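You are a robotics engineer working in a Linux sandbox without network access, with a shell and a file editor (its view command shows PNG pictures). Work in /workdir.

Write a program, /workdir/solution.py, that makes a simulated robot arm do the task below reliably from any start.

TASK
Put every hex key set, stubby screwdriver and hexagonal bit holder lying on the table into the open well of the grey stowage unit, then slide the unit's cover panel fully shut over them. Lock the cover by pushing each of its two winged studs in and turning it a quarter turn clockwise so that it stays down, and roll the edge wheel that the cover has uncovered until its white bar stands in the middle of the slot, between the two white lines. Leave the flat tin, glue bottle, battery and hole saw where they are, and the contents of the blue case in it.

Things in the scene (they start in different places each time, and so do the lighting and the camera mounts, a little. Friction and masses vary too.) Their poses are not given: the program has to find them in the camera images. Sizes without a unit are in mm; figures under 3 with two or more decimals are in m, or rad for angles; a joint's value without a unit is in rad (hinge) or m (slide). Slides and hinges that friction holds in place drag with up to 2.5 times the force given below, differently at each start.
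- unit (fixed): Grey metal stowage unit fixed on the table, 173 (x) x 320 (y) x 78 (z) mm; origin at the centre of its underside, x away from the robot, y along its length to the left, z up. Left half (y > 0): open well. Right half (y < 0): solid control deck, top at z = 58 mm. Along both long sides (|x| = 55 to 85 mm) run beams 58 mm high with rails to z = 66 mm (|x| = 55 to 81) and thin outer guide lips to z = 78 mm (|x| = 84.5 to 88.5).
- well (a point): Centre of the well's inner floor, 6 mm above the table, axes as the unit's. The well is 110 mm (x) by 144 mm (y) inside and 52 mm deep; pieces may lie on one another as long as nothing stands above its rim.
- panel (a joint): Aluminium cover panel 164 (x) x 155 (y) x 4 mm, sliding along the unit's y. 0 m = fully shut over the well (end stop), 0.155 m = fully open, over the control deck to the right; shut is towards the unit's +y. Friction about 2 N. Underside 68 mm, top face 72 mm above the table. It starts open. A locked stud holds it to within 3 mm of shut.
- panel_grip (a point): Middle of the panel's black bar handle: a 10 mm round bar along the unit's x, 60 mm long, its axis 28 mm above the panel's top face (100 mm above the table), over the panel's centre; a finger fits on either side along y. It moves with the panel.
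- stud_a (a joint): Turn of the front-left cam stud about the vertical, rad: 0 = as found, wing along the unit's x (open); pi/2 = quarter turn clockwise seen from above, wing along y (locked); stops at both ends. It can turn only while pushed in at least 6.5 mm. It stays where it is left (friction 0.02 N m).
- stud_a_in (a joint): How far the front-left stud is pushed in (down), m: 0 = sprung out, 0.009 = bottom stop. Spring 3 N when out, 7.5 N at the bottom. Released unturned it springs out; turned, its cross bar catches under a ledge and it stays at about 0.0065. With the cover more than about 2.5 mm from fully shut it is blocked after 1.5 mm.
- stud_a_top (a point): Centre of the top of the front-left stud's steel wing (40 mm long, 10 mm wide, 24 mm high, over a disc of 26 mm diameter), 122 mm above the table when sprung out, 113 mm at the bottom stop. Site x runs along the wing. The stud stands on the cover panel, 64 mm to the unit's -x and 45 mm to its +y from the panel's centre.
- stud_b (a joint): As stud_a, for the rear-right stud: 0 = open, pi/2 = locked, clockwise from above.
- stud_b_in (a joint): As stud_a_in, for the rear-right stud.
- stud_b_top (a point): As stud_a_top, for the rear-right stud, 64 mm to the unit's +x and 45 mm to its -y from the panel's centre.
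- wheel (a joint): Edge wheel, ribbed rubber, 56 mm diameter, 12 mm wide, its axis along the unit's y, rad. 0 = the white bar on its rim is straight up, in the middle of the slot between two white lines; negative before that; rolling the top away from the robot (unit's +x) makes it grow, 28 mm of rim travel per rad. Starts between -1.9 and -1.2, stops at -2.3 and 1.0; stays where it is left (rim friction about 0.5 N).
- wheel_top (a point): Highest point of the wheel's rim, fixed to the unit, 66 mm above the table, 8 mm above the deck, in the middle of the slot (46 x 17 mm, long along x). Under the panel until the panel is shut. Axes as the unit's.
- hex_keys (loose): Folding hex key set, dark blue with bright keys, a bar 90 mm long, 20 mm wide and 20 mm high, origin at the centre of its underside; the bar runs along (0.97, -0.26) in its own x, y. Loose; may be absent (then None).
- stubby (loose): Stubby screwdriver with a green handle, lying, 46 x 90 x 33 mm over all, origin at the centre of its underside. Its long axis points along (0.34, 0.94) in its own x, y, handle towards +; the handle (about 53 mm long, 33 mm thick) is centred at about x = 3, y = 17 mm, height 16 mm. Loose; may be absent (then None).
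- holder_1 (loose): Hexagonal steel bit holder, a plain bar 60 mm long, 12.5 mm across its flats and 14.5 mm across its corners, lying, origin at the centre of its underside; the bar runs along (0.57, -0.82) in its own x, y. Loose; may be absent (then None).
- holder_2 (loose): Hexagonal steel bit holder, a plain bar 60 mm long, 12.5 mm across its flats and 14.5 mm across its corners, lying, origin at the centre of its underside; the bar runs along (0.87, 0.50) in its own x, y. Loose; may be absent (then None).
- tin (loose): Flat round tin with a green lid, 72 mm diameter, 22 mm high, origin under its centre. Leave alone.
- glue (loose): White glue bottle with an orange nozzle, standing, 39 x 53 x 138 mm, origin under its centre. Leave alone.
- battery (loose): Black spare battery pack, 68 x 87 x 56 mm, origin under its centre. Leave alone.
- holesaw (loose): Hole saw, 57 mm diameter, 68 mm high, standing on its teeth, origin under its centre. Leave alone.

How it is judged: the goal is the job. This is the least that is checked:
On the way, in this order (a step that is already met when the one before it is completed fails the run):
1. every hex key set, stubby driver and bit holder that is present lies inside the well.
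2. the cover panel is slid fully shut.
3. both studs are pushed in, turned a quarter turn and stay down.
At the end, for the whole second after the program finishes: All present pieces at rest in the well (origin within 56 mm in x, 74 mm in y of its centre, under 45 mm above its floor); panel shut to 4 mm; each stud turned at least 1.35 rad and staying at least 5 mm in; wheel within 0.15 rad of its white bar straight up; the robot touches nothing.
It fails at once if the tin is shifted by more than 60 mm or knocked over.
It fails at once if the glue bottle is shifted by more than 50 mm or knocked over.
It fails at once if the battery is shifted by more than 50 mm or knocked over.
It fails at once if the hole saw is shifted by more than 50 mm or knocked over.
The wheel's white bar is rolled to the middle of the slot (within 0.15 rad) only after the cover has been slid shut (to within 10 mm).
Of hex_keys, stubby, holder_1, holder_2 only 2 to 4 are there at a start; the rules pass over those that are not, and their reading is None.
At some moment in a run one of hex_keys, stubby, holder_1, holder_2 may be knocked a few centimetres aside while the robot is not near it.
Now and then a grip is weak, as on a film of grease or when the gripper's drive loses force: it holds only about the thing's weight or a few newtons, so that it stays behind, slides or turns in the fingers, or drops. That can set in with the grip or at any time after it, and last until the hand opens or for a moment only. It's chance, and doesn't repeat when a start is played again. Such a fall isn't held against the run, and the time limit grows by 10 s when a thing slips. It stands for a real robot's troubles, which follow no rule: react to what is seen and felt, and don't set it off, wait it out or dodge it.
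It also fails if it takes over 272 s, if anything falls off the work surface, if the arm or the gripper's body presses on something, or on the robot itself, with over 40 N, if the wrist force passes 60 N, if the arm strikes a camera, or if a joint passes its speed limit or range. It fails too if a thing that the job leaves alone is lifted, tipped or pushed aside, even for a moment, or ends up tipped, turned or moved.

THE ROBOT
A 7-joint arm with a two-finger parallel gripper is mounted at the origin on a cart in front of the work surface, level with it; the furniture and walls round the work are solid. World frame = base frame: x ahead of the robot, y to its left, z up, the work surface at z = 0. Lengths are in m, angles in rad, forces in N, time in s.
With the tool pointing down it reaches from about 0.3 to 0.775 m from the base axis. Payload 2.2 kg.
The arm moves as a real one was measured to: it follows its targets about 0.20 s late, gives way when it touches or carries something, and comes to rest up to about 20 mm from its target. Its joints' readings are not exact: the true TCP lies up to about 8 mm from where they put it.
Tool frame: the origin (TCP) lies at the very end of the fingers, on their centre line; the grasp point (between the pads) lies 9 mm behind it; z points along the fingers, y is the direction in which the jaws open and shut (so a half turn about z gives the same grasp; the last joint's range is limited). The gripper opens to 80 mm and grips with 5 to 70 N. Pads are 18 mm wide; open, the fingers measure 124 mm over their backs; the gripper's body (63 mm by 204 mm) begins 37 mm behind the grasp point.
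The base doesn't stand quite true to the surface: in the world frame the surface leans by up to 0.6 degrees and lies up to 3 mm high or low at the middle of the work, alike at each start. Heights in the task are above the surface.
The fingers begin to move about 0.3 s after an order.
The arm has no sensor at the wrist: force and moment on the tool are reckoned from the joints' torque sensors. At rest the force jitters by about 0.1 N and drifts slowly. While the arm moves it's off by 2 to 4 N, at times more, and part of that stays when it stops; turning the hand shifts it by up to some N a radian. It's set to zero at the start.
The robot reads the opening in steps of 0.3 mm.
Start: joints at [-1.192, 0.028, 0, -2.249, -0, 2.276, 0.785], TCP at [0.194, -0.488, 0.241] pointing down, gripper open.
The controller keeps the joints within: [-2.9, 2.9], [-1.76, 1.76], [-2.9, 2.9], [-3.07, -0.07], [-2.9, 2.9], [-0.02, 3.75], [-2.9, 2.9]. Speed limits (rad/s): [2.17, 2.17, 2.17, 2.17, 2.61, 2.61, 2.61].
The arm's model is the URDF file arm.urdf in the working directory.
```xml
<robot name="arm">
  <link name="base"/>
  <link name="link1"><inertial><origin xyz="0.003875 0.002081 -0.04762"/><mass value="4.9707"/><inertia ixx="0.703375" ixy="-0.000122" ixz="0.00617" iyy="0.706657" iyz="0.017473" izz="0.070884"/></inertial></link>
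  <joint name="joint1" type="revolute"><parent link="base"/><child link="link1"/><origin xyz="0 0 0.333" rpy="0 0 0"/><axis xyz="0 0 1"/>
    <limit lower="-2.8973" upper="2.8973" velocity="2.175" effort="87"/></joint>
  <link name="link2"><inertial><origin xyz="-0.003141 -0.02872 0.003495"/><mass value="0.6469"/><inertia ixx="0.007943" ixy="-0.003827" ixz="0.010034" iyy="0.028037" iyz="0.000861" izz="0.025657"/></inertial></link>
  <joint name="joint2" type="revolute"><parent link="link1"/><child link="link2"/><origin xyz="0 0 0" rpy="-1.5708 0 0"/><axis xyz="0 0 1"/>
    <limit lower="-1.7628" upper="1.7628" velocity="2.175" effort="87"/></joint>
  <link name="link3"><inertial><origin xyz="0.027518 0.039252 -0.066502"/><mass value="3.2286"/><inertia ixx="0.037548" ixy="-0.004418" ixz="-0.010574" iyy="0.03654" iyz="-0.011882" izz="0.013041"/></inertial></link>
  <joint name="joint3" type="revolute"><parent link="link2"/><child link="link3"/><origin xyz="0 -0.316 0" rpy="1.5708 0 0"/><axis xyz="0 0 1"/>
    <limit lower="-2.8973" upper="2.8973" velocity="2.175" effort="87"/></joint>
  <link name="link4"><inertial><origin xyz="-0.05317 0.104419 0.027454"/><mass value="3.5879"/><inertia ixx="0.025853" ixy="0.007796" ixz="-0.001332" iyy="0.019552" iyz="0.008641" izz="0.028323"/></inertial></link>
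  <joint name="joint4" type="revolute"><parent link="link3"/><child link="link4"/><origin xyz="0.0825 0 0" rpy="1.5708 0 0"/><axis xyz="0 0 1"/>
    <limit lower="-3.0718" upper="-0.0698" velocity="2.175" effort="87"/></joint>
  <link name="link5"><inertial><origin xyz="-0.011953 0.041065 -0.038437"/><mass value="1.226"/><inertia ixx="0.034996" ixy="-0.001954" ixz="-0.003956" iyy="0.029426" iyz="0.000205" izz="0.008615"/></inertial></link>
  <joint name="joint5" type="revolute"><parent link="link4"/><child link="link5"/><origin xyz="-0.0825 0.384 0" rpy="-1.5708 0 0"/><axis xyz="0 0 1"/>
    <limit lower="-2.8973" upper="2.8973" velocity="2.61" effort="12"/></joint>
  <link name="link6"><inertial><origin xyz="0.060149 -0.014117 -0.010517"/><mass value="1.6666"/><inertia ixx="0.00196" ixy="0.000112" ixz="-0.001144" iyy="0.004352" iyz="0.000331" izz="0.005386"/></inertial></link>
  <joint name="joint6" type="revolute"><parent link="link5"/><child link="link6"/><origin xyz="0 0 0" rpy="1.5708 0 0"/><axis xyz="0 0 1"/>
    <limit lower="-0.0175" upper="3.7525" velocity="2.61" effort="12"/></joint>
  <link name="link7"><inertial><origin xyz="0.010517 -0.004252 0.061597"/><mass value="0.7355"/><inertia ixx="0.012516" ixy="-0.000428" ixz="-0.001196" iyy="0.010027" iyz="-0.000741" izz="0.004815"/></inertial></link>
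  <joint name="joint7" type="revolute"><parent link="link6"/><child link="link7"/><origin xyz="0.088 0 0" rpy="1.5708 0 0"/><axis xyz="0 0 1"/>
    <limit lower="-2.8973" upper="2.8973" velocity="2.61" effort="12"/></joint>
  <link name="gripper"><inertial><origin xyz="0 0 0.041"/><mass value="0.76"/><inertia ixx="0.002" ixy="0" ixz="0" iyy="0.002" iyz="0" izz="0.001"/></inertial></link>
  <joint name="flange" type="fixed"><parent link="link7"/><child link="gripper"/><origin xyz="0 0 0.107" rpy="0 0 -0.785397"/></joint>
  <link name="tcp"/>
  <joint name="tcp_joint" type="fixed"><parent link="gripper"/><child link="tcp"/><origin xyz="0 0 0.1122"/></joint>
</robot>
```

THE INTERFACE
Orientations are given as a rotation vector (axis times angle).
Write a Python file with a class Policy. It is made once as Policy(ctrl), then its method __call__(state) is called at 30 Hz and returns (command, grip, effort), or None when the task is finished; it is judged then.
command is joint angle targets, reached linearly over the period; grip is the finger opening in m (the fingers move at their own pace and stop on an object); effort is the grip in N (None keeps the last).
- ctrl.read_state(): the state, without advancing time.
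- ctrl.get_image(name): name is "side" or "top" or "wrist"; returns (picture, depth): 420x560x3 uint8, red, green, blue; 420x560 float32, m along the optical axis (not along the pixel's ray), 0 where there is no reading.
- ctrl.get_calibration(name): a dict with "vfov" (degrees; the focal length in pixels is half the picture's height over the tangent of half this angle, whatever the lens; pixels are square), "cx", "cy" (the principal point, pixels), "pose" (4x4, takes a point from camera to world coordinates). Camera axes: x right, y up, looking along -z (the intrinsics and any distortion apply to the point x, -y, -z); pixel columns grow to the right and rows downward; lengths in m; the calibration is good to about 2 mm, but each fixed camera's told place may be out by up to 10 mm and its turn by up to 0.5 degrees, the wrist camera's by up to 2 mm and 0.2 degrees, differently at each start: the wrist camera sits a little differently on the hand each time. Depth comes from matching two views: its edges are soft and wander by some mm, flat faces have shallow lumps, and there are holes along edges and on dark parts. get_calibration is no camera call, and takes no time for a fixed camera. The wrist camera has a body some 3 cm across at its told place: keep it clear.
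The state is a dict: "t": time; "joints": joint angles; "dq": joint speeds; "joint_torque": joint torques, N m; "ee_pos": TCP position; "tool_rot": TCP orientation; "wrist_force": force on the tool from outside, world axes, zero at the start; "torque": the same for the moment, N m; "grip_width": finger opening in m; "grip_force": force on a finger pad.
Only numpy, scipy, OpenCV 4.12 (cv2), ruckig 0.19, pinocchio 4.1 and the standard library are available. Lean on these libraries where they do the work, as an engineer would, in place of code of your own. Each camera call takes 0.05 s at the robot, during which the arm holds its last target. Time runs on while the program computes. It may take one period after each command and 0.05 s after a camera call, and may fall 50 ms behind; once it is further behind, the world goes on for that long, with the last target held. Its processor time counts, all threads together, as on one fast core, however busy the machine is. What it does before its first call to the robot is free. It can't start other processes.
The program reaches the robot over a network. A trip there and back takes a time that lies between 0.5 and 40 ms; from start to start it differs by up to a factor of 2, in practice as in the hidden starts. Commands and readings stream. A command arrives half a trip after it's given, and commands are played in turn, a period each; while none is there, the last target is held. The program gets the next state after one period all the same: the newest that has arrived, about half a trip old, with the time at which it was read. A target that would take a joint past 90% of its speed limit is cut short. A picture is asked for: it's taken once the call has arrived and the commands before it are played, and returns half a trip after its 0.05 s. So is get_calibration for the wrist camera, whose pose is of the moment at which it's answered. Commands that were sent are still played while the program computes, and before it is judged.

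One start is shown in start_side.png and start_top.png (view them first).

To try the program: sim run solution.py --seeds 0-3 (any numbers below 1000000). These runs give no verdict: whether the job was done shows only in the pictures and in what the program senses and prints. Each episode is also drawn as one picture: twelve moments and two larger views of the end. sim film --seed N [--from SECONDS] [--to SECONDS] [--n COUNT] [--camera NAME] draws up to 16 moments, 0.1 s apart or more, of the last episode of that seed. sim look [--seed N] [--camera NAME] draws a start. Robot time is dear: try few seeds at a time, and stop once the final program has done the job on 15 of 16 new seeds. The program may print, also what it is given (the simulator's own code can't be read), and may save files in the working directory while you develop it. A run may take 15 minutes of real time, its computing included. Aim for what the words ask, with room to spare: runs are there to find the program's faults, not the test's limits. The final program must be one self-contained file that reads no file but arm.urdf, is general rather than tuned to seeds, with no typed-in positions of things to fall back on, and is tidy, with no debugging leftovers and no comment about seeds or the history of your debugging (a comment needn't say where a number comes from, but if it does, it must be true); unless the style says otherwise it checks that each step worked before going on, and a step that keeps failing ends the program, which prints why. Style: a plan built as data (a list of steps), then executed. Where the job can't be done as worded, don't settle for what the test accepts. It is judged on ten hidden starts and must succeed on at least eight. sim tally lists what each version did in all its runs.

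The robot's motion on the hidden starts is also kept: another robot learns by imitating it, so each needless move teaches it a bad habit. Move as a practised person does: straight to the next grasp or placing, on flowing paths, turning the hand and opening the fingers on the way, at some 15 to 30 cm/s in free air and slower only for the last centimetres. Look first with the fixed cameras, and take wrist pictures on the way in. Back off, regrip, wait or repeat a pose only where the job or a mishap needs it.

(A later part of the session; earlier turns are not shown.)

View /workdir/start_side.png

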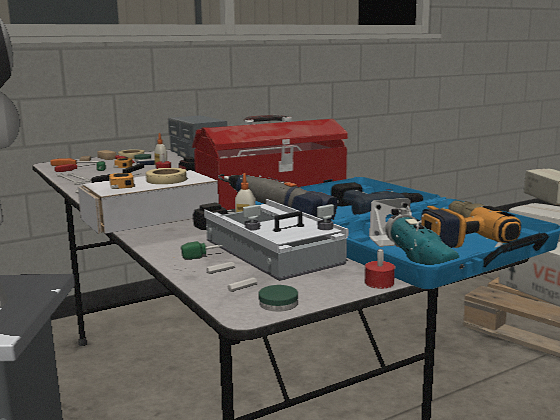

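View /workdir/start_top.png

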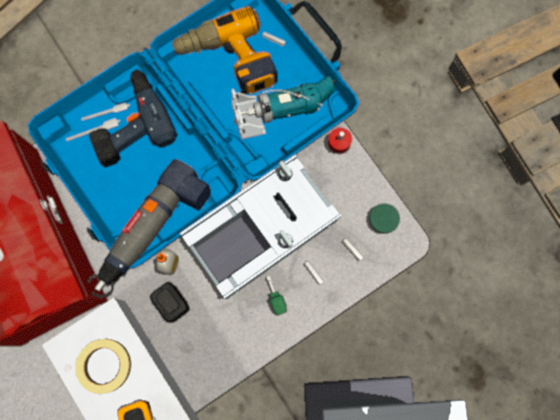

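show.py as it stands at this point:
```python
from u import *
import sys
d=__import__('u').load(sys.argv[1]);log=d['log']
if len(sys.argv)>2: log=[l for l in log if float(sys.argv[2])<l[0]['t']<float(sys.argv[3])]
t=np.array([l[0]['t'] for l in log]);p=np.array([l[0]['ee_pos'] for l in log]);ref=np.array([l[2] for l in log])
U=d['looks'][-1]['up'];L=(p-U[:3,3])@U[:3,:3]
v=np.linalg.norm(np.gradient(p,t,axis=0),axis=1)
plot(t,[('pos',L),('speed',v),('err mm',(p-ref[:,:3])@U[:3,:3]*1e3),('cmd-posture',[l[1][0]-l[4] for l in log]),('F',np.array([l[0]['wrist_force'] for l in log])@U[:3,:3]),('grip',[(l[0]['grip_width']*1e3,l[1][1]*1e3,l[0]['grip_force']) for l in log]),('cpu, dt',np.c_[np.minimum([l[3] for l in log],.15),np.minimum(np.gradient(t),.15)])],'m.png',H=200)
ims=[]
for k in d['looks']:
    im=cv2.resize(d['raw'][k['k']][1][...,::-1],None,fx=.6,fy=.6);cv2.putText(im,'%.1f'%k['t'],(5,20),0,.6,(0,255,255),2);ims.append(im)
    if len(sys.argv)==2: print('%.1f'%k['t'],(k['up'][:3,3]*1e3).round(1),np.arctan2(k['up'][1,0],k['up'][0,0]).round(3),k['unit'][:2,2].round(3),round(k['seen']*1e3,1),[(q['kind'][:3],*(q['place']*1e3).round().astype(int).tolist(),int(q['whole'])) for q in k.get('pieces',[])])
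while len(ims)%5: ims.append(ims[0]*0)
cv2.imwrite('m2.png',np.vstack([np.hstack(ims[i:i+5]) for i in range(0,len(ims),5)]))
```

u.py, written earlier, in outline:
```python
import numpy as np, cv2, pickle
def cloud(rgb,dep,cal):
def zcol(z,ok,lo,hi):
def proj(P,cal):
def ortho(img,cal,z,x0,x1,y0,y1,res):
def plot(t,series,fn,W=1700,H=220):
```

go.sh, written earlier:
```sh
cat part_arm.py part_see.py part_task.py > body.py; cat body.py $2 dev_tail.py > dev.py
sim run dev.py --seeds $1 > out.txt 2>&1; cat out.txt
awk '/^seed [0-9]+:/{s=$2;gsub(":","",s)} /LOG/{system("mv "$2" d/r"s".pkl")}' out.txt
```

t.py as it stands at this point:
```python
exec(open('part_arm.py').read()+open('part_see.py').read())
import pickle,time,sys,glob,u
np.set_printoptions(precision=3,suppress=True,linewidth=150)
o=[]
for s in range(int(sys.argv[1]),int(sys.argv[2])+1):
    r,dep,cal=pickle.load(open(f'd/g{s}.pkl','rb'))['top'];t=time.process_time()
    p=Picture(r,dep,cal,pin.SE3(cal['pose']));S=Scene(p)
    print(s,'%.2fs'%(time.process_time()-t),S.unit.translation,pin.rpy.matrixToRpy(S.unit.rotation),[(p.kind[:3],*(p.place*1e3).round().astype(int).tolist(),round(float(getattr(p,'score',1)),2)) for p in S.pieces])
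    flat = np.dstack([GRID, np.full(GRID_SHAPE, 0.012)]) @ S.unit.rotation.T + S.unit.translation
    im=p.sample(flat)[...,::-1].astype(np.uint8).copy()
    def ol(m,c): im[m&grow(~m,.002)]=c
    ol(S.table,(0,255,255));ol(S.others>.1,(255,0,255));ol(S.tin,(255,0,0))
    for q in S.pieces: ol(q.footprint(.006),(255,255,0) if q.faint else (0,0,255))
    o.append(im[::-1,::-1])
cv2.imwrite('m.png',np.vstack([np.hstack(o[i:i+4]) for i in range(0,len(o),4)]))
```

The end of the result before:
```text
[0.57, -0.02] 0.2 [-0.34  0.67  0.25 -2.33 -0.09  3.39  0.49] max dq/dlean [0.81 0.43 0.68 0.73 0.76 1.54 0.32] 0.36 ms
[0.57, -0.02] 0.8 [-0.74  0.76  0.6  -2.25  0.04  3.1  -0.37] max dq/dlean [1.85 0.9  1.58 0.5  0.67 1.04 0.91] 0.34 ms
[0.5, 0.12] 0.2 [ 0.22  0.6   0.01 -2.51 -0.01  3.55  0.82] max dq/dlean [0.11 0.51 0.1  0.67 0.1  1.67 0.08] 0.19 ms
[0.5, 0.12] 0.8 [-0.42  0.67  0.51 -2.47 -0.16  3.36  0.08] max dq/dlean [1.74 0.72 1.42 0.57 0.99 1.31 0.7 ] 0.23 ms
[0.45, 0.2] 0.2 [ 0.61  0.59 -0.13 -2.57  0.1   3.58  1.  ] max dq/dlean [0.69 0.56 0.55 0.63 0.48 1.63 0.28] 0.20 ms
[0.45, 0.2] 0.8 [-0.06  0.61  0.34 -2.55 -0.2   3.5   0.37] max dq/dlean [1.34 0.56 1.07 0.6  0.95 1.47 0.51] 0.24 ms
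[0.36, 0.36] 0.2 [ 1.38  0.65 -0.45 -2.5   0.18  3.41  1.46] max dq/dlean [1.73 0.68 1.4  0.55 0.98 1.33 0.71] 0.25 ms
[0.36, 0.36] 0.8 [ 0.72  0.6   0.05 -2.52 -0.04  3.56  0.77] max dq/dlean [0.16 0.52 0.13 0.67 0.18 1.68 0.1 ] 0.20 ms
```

```bash
cd /workdir; sh go.sh 11; python3 show.py 11
```

View /workdir/m.png

View /workdir/m2.png

```text
seed 11: ran (47.23 s, 0.5 s of it while the program computed)
  peaks (forces smoothed over 0.04 s; joint_speed as a share of its limit): {'wrist_N': 15.24, 'joint_speed': 0.79}
  printed:
    LOG d/r_179921683384725.pkl
    3.6 grasp ('hex key set', array([-0.13  , -0.2366]), -0.03, 0.0) [-0.1291 -0.2366  0.003  -0.0323  0.1   ] 0.052
    4.9 closed 0.0196 [ 0.0008  0.0013 -0.0001] [4.0768 0.2631 1.4707]
    6.8 load tip [ 0.0442  0.     -0.0047] planned [ 0.0446  0.     -0.0026]
    6.9 release [0.0002 0.077  0.031  0.     0.    ]
    7.7 released [-0.     -0.0003 -0.0004] [ 3.4245 -0.3516  0.6291]
    8.8 new area 1684
    10.2 grasp ('stubby driver', array([-0.158 ,  0.1796]), 0.03, 0.0) [-0.158   0.1796  0.007   0.0312  0.    ] 0.065
    12.6 closed 0.032 [ 0.0004 -0.0006 -0.0003] [ 3.547  -0.2819  1.5258]
    14.2 load tip [ 0.0591  0.     -0.0072] planned [ 0.061   0.     -0.0095]
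    14.2 release [-0.015  0.11   0.031  0.     0.   ]
    15.0 released [-0.     -0.0003 -0.0001] [2.8798 0.7578 0.6648]
    15.8 new area 1556
    16.9 grasp ('bit holder', array([-0.1391, -0.1284]), -0.17, 0.0) [-0.1373 -0.1287  0.0033 -0.1716  0.2   ] 0.0465
    18.1 closed 0.0128 [0.0008 0.0015 0.0005] [3.4749 0.3368 2.0748]
    19.7 load tip [0.0291 0.     0.0031] planned [ 0.0282 -0.      0.0027]
    19.7 release [0.0012 0.053  0.031  0.     0.    ]
    20.5 released [-0.0001 -0.0004 -0.0001] [ 2.4252 -0.0102 -0.0887]
    21.3 new area 880
    22.0 grasp ('bit holder', array([-0.1332, -0.0278]), -0.23, 0.0) [-0.1398 -0.0263  0.0047 -0.2319  0.36  ] 0.0465
    23.3 closed 0.0128 [ 0.0008 -0.0005  0.0011] [ 1.2494 -0.6333  1.6965]
    24.7 load tip [0.0342 0.     0.0119] planned [0.035  0.     0.0115]
    24.8 release [-0.0029  0.044   0.0365  0.      0.    ]
    25.6 released [-0.0001  0.0001  0.0002] [ 2.5835 -0.0914  1.0672]
    26.4 new area 1148
    27.8 handle 0.0095 [-0.0006 -0.0737  0.0913] -0.0735
    29.6 slid 0.1542 -8.1416
    30.9 stud a [0.0006 0.0021] 0.0095 -0.0005 cover 0.0798
    32.5 pushed 0.0098 0.0086 [4.404  1.0795 7.6481]
    34.0 turned 0.0095 [ 4.1093 -0.5752 10.005 ] [ 0.6312 -0.7936 -0.0179] 0.0098
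    35.1 stud a 1.5808 0.0061
    36.2 stud b [ 0.0012 -0.0015] -0.0046 -0.0004 cover 0.0799
    37.7 pushed 0.0098 0.0083 [4.8257 0.5349 7.2202]
    39.2 turned 0.0096 [6.773  0.4432 9.091 ] [ 0.9056 -1.2202  0.0235] 0.0098
    40.4 stud b 1.5358 0.0062
    wheel -0.0013339592736447193 -0.07950000000000002 112.62117873294166 0.15721239
    40.9 wheel [-0.0013 -0.0795] None
    41.9 on wheel [-0.0214 -0.0798  0.0657] [-1.8047  0.6888  7.281 ]
    42.9 rolled [ 0.0174 -0.0796  0.0676] [-0.3278  0.1921  6.9882]
    wheel -0.00020431633961289094 -0.07875000000000001 71.9036762423204 2.16003
    43.6 wheel [-0.0002 -0.0788] -0.081
    44.8 on wheel [-0.0009 -0.0793  0.0672] [ 0.2956 -1.0629  4.0175]
    45.1 rolled [-0.0007 -0.0794  0.0671] [-0.913  -0.2418  6.2368]
    wheel 0.0001394273553222584 -0.07875000000000001 74.94170303502784 2.1707246
    45.9 wheel [ 0.0001 -0.0788] -0.0506
    Done.
seed 11 drawn, picture: /workdir/pics/film_24_11.png
1 run
3.0 [579.4 240.7   2.6] 0.498 [-0.013  0.032] -72.6 [('stu', -161, 173, 0), ('hex', -132, -237, 1), ('bit', -134, -30, 1), ('bit', -140, -129, 1)]
3.6 [576.9 243.3   1.6] 0.512 [-0.015  0.025] -71.7 [('stu', -161, 173, 0), ('hex', -130, -237, 1), ('bit', -134, -30, 1), ('bit', -139, -128, 1)]
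6.9 [ 5.733e+02  2.448e+02 -1.000e-01] 0.512 [-0.023  0.022] -73.0 [('stu', -144, 179, 0), ('bit', -134, -30, 1), ('bit', -139, -128, 1)]
8.8 [ 5.724e+02  2.442e+02 -4.000e-01] 0.51 [-0.023  0.018] -72.6 [('stu', -144, 179, 0), ('bit', -134, -30, 1), ('bit', -139, -128, 1)]
10.2 [572.5 245.7  -2.7] 0.513 [-0.029  0.002] -72.6 [('stu', -158, 180, 1), ('bit', -134, -30, 1), ('bit', -139, -128, 1)]
14.2 [571.8 244.6  -1.2] 0.513 [-0.023  0.015] -72.6 [('bit', -134, -30, 1), ('bit', -139, -128, 1)]
15.8 [572.7 243.8  -2.6] 0.512 [-0.022  0.018] -72.6 [('bit', -134, -30, 1), ('bit', -139, -128, 1)]
16.9 [5.756e+02 2.443e+02 3.000e-01] 0.507 [-0.017  0.018] -72.7 [('bit', -133, -28, 1), ('bit', -139, -128, 1)]
19.7 [ 5.731e+02  2.449e+02 -2.000e-01] 0.51 [-0.022  0.021] -73.3 [('bit', -133, -28, 1)]
21.3 [ 5.729e+02  2.445e+02 -1.000e-01] 0.51 [-0.022  0.021] -73.2 [('bit', -133, -28, 1)]
22.0 [573.4 246.7  -1. ] 0.505 [-0.015  0.001] -72.5 [('bit', -133, -28, 1)]
24.8 [ 5.729e+02  2.452e+02 -5.000e-01] 0.511 [-0.02   0.017] -73.0 []
26.4 [573.  244.7  -1.3] 0.512 [-0.023  0.021] -73.6 []
26.9 [573.8 246.    0.8] 0.512 [-0.019  0.023] -73.5 []
30.9 [575.8 245.1  -1.1] 0.531 [-0.025  0.017] 79.8 []
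35.1 [573.4 245.9  -1.1] 0.518 [-0.02   0.015] 80.0 []
36.2 [5.722e+02 2.460e+02 2.000e-01] 0.508 [-0.022  0.024] 79.9 []
40.4 [5.725e+02 2.477e+02 4.000e-01] 0.504 [-0.019  0.021] 80.0 []
40.9 [574.8 247.5   0.8] 0.509 [-0.018  0.023] 80.0 []
43.6 [575.6 247.7   1.4] 0.509 [-0.016  0.021] 80.0 []
45.9 [575.4 247.5   1.2] 0.511 [-0.016  0.021] 80.0 []
```

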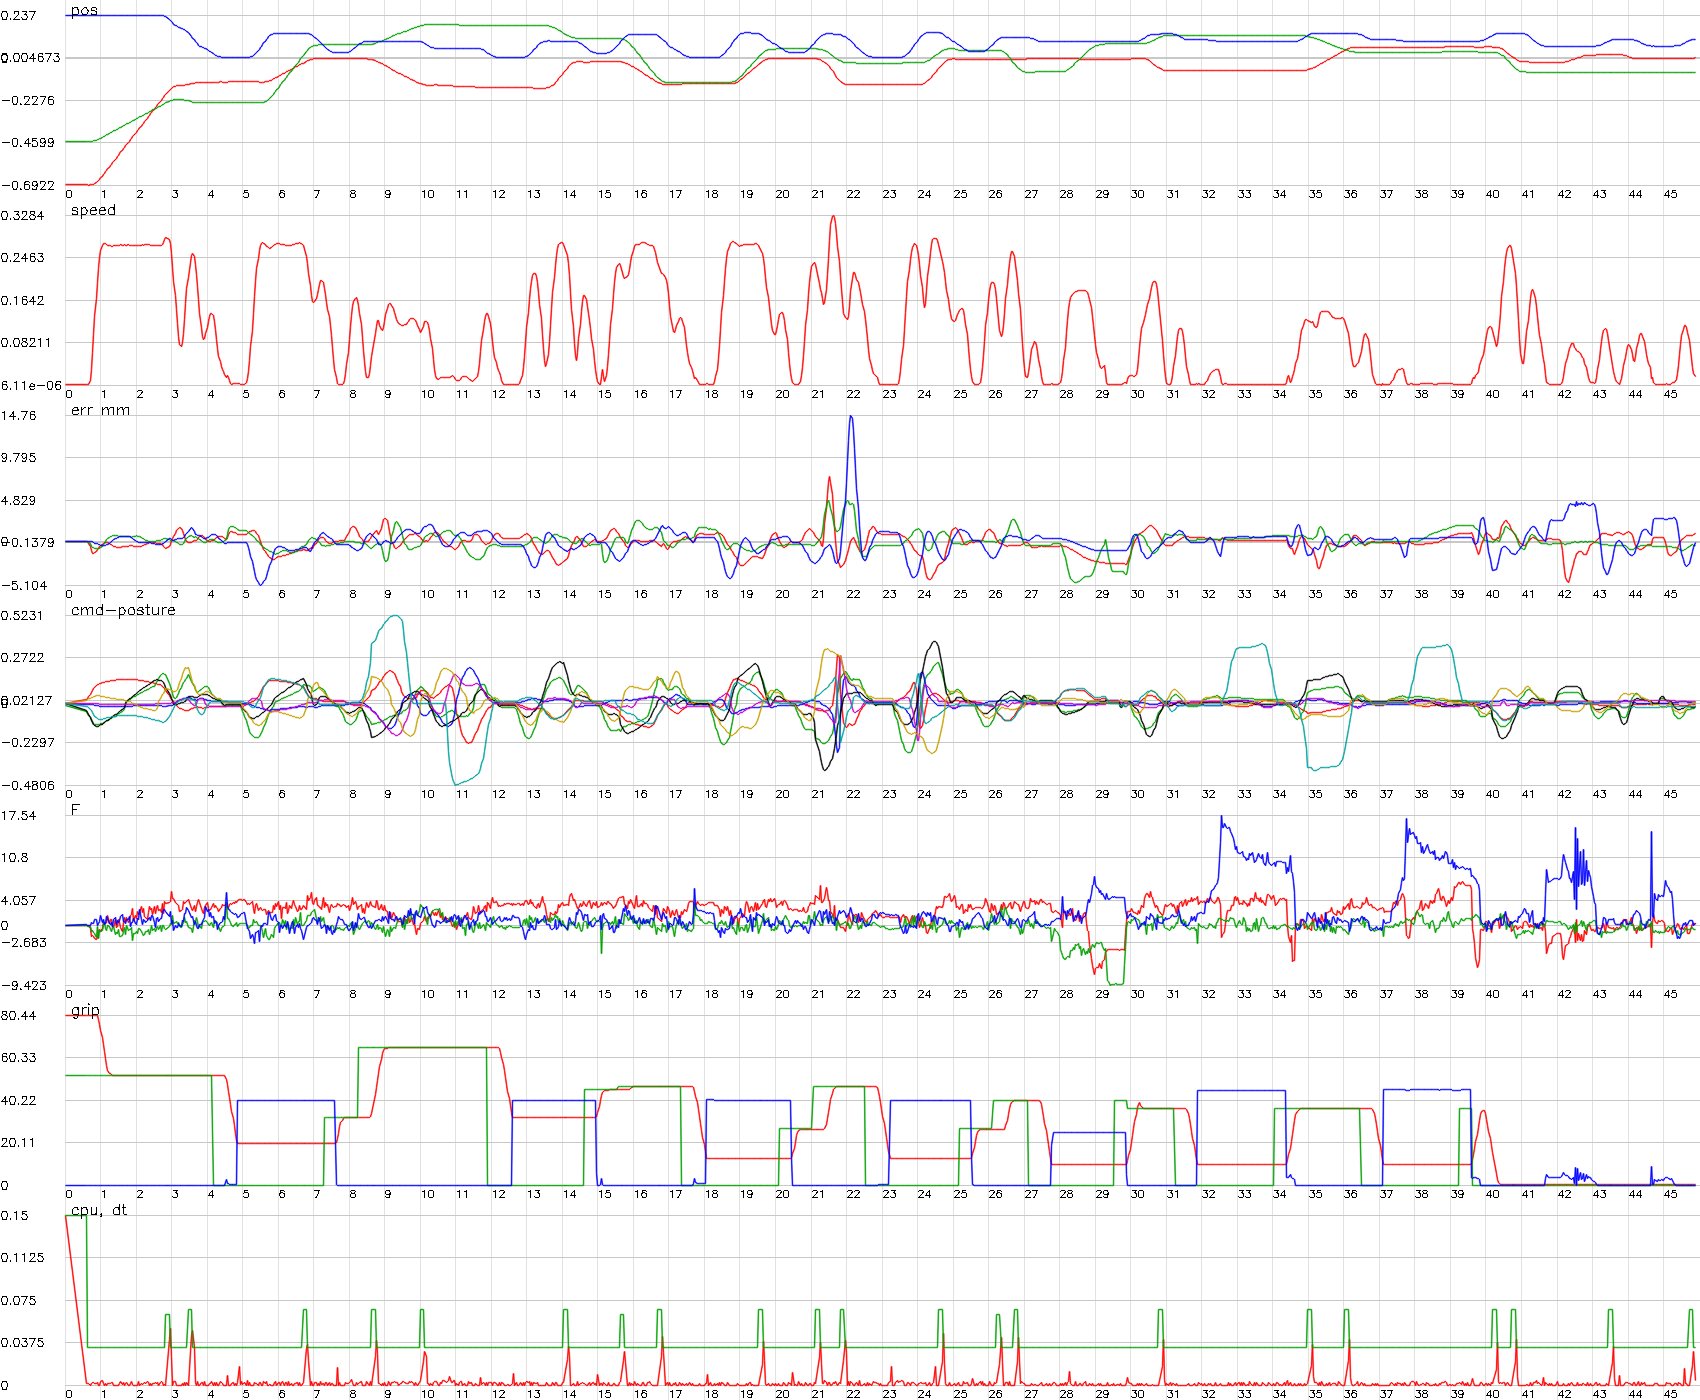

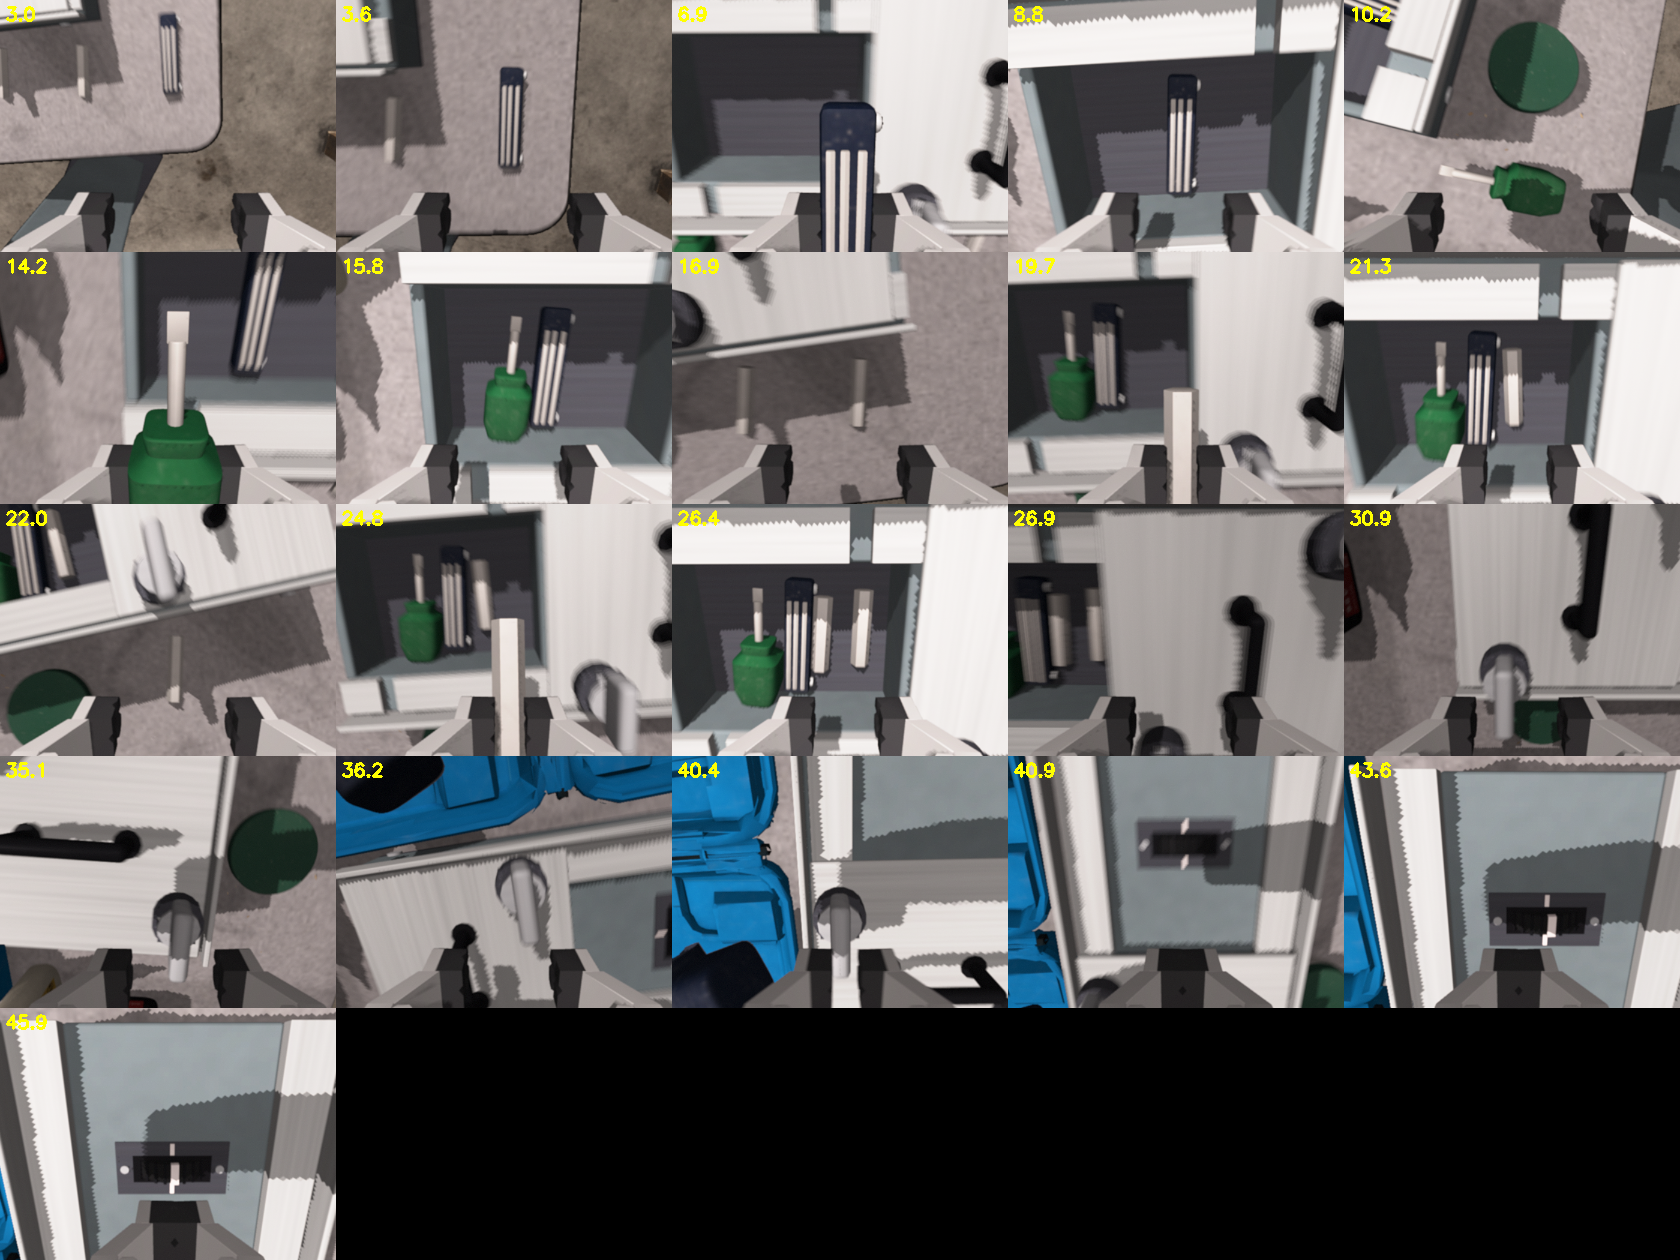

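```bash
cd /workdir; cat > t2.py <<'E'
exec(open('part_arm.py').read())
import u
np.set_printoptions(precision=3,suppress=True,linewidth=200)
d=u.load(11);L=d['log']
for l in L:
    if 21.3<l[0]['t']<22.1: print('%.2f'%l[0]['t'],l[4],l[2][3:])
for w in (1,3,8):
    a=Arm();a.POSTURE_COST=np.array([0,0,1.,0,w,0,0]);a.posture=L[0][4];Q=[]
    for l in L: a.posture=a.solve(l[2]);Q.append(a.posture)
    Q=np.array(Q);t=np.array([l[0]['t'] for l in L]);print(w,np.abs(np.diff(Q,axis=0)/np.diff(t)[:,None]).max(0),np.abs(Q).max(0),np.abs(Q[:100]).max(0))
E
python3 t2.py
```

```text
21.32 [ 0.503  0.418 -0.022 -2.031 -0.032  2.489  0.805] [ 0.49   0.041 -0.029]
21.36 [ 0.499  0.397 -0.022 -2.062 -0.034  2.512  0.81 ] [ 0.482  0.054 -0.029]
21.39 [ 0.494  0.375 -0.023 -2.097 -0.036  2.541  0.815] [ 0.473  0.069 -0.029]
21.43 [ 0.488  0.353 -0.024 -2.135 -0.038  2.574  0.822] [ 0.462  0.086 -0.029]
21.46 [ 0.482  0.331 -0.026 -2.176 -0.041  2.612  0.829] [ 0.45   0.105 -0.029]
21.49 [ 0.476  0.31  -0.028 -2.219 -0.045  2.652  0.837] [ 0.438  0.124 -0.028]
21.52 [ 0.469  0.288 -0.031 -2.261 -0.05   2.693  0.845] [ 0.426  0.145 -0.028]
21.56 [ 0.463  0.267 -0.034 -2.303 -0.055  2.734  0.854] [ 0.413  0.165 -0.028]
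21.59 [ 0.457  0.247 -0.039 -2.344 -0.062  2.775  0.864] [ 0.401  0.186 -0.028]
21.62 [ 0.453  0.228 -0.045 -2.383 -0.071  2.816  0.875] [ 0.388  0.206 -0.028]
21.66 [ 0.449  0.21  -0.052 -2.422 -0.081  2.857  0.887] [ 0.376  0.226 -0.028]
21.69 [ 0.446  0.193 -0.061 -2.459 -0.093  2.897  0.901] [ 0.363  0.247 -0.028]
21.73 [ 0.446  0.178 -0.073 -2.495 -0.107  2.938  0.917] [ 0.35   0.267 -0.028]
21.76 [ 0.45   0.165 -0.09  -2.529 -0.124  2.978  0.934] [ 0.339  0.286 -0.028]
21.79 [ 0.461  0.156 -0.114 -2.56  -0.141  3.017  0.951] [ 0.327  0.304 -0.028]
21.82 [ 0.483  0.151 -0.148 -2.587 -0.155  3.056  0.966] [ 0.317  0.321 -0.028]
21.93 [ 0.606  0.171 -0.276 -2.645 -0.081  3.166  0.92 ] [ 0.294  0.357 -0.028]
21.96 [ 0.616  0.187 -0.279 -2.655 -0.027  3.197  0.879] [ 0.29   0.365 -0.028]
21.99 [ 0.604  0.205 -0.26  -2.66   0.013  3.225  0.849] [ 0.287  0.37  -0.028]
22.02 [ 0.582  0.226 -0.235 -2.661  0.038  3.25   0.83 ] [ 0.285  0.373 -0.028]
22.06 [ 0.56   0.247 -0.21  -2.659  0.051  3.272  0.82 ] [ 0.284  0.375 -0.028]
22.09 [ 0.54   0.268 -0.188 -2.656  0.058  3.292  0.816] [ 0.283  0.375 -0.028]
1 [1.225 0.926 1.282 1.282 1.623 1.239 2.101] [1.33  0.693 0.519 2.668 0.542 3.494 2.867] [1.192 0.518 0.033 2.494 0.025 2.791 0.785]
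3 [1.295 0.926 1.079 1.283 0.545 1.241 1.745] [1.606 0.693 0.725 2.668 0.276 3.493 2.867] [1.192 0.518 0.044 2.494 0.012 2.791 0.785]
8 [1.419 0.927 1.128 1.284 0.218 1.242 1.617] [1.721 0.693 0.858 2.668 0.085 3.493 2.867] [1.192 0.518 0.048 2.494 0.006 2.791 0.785]
```

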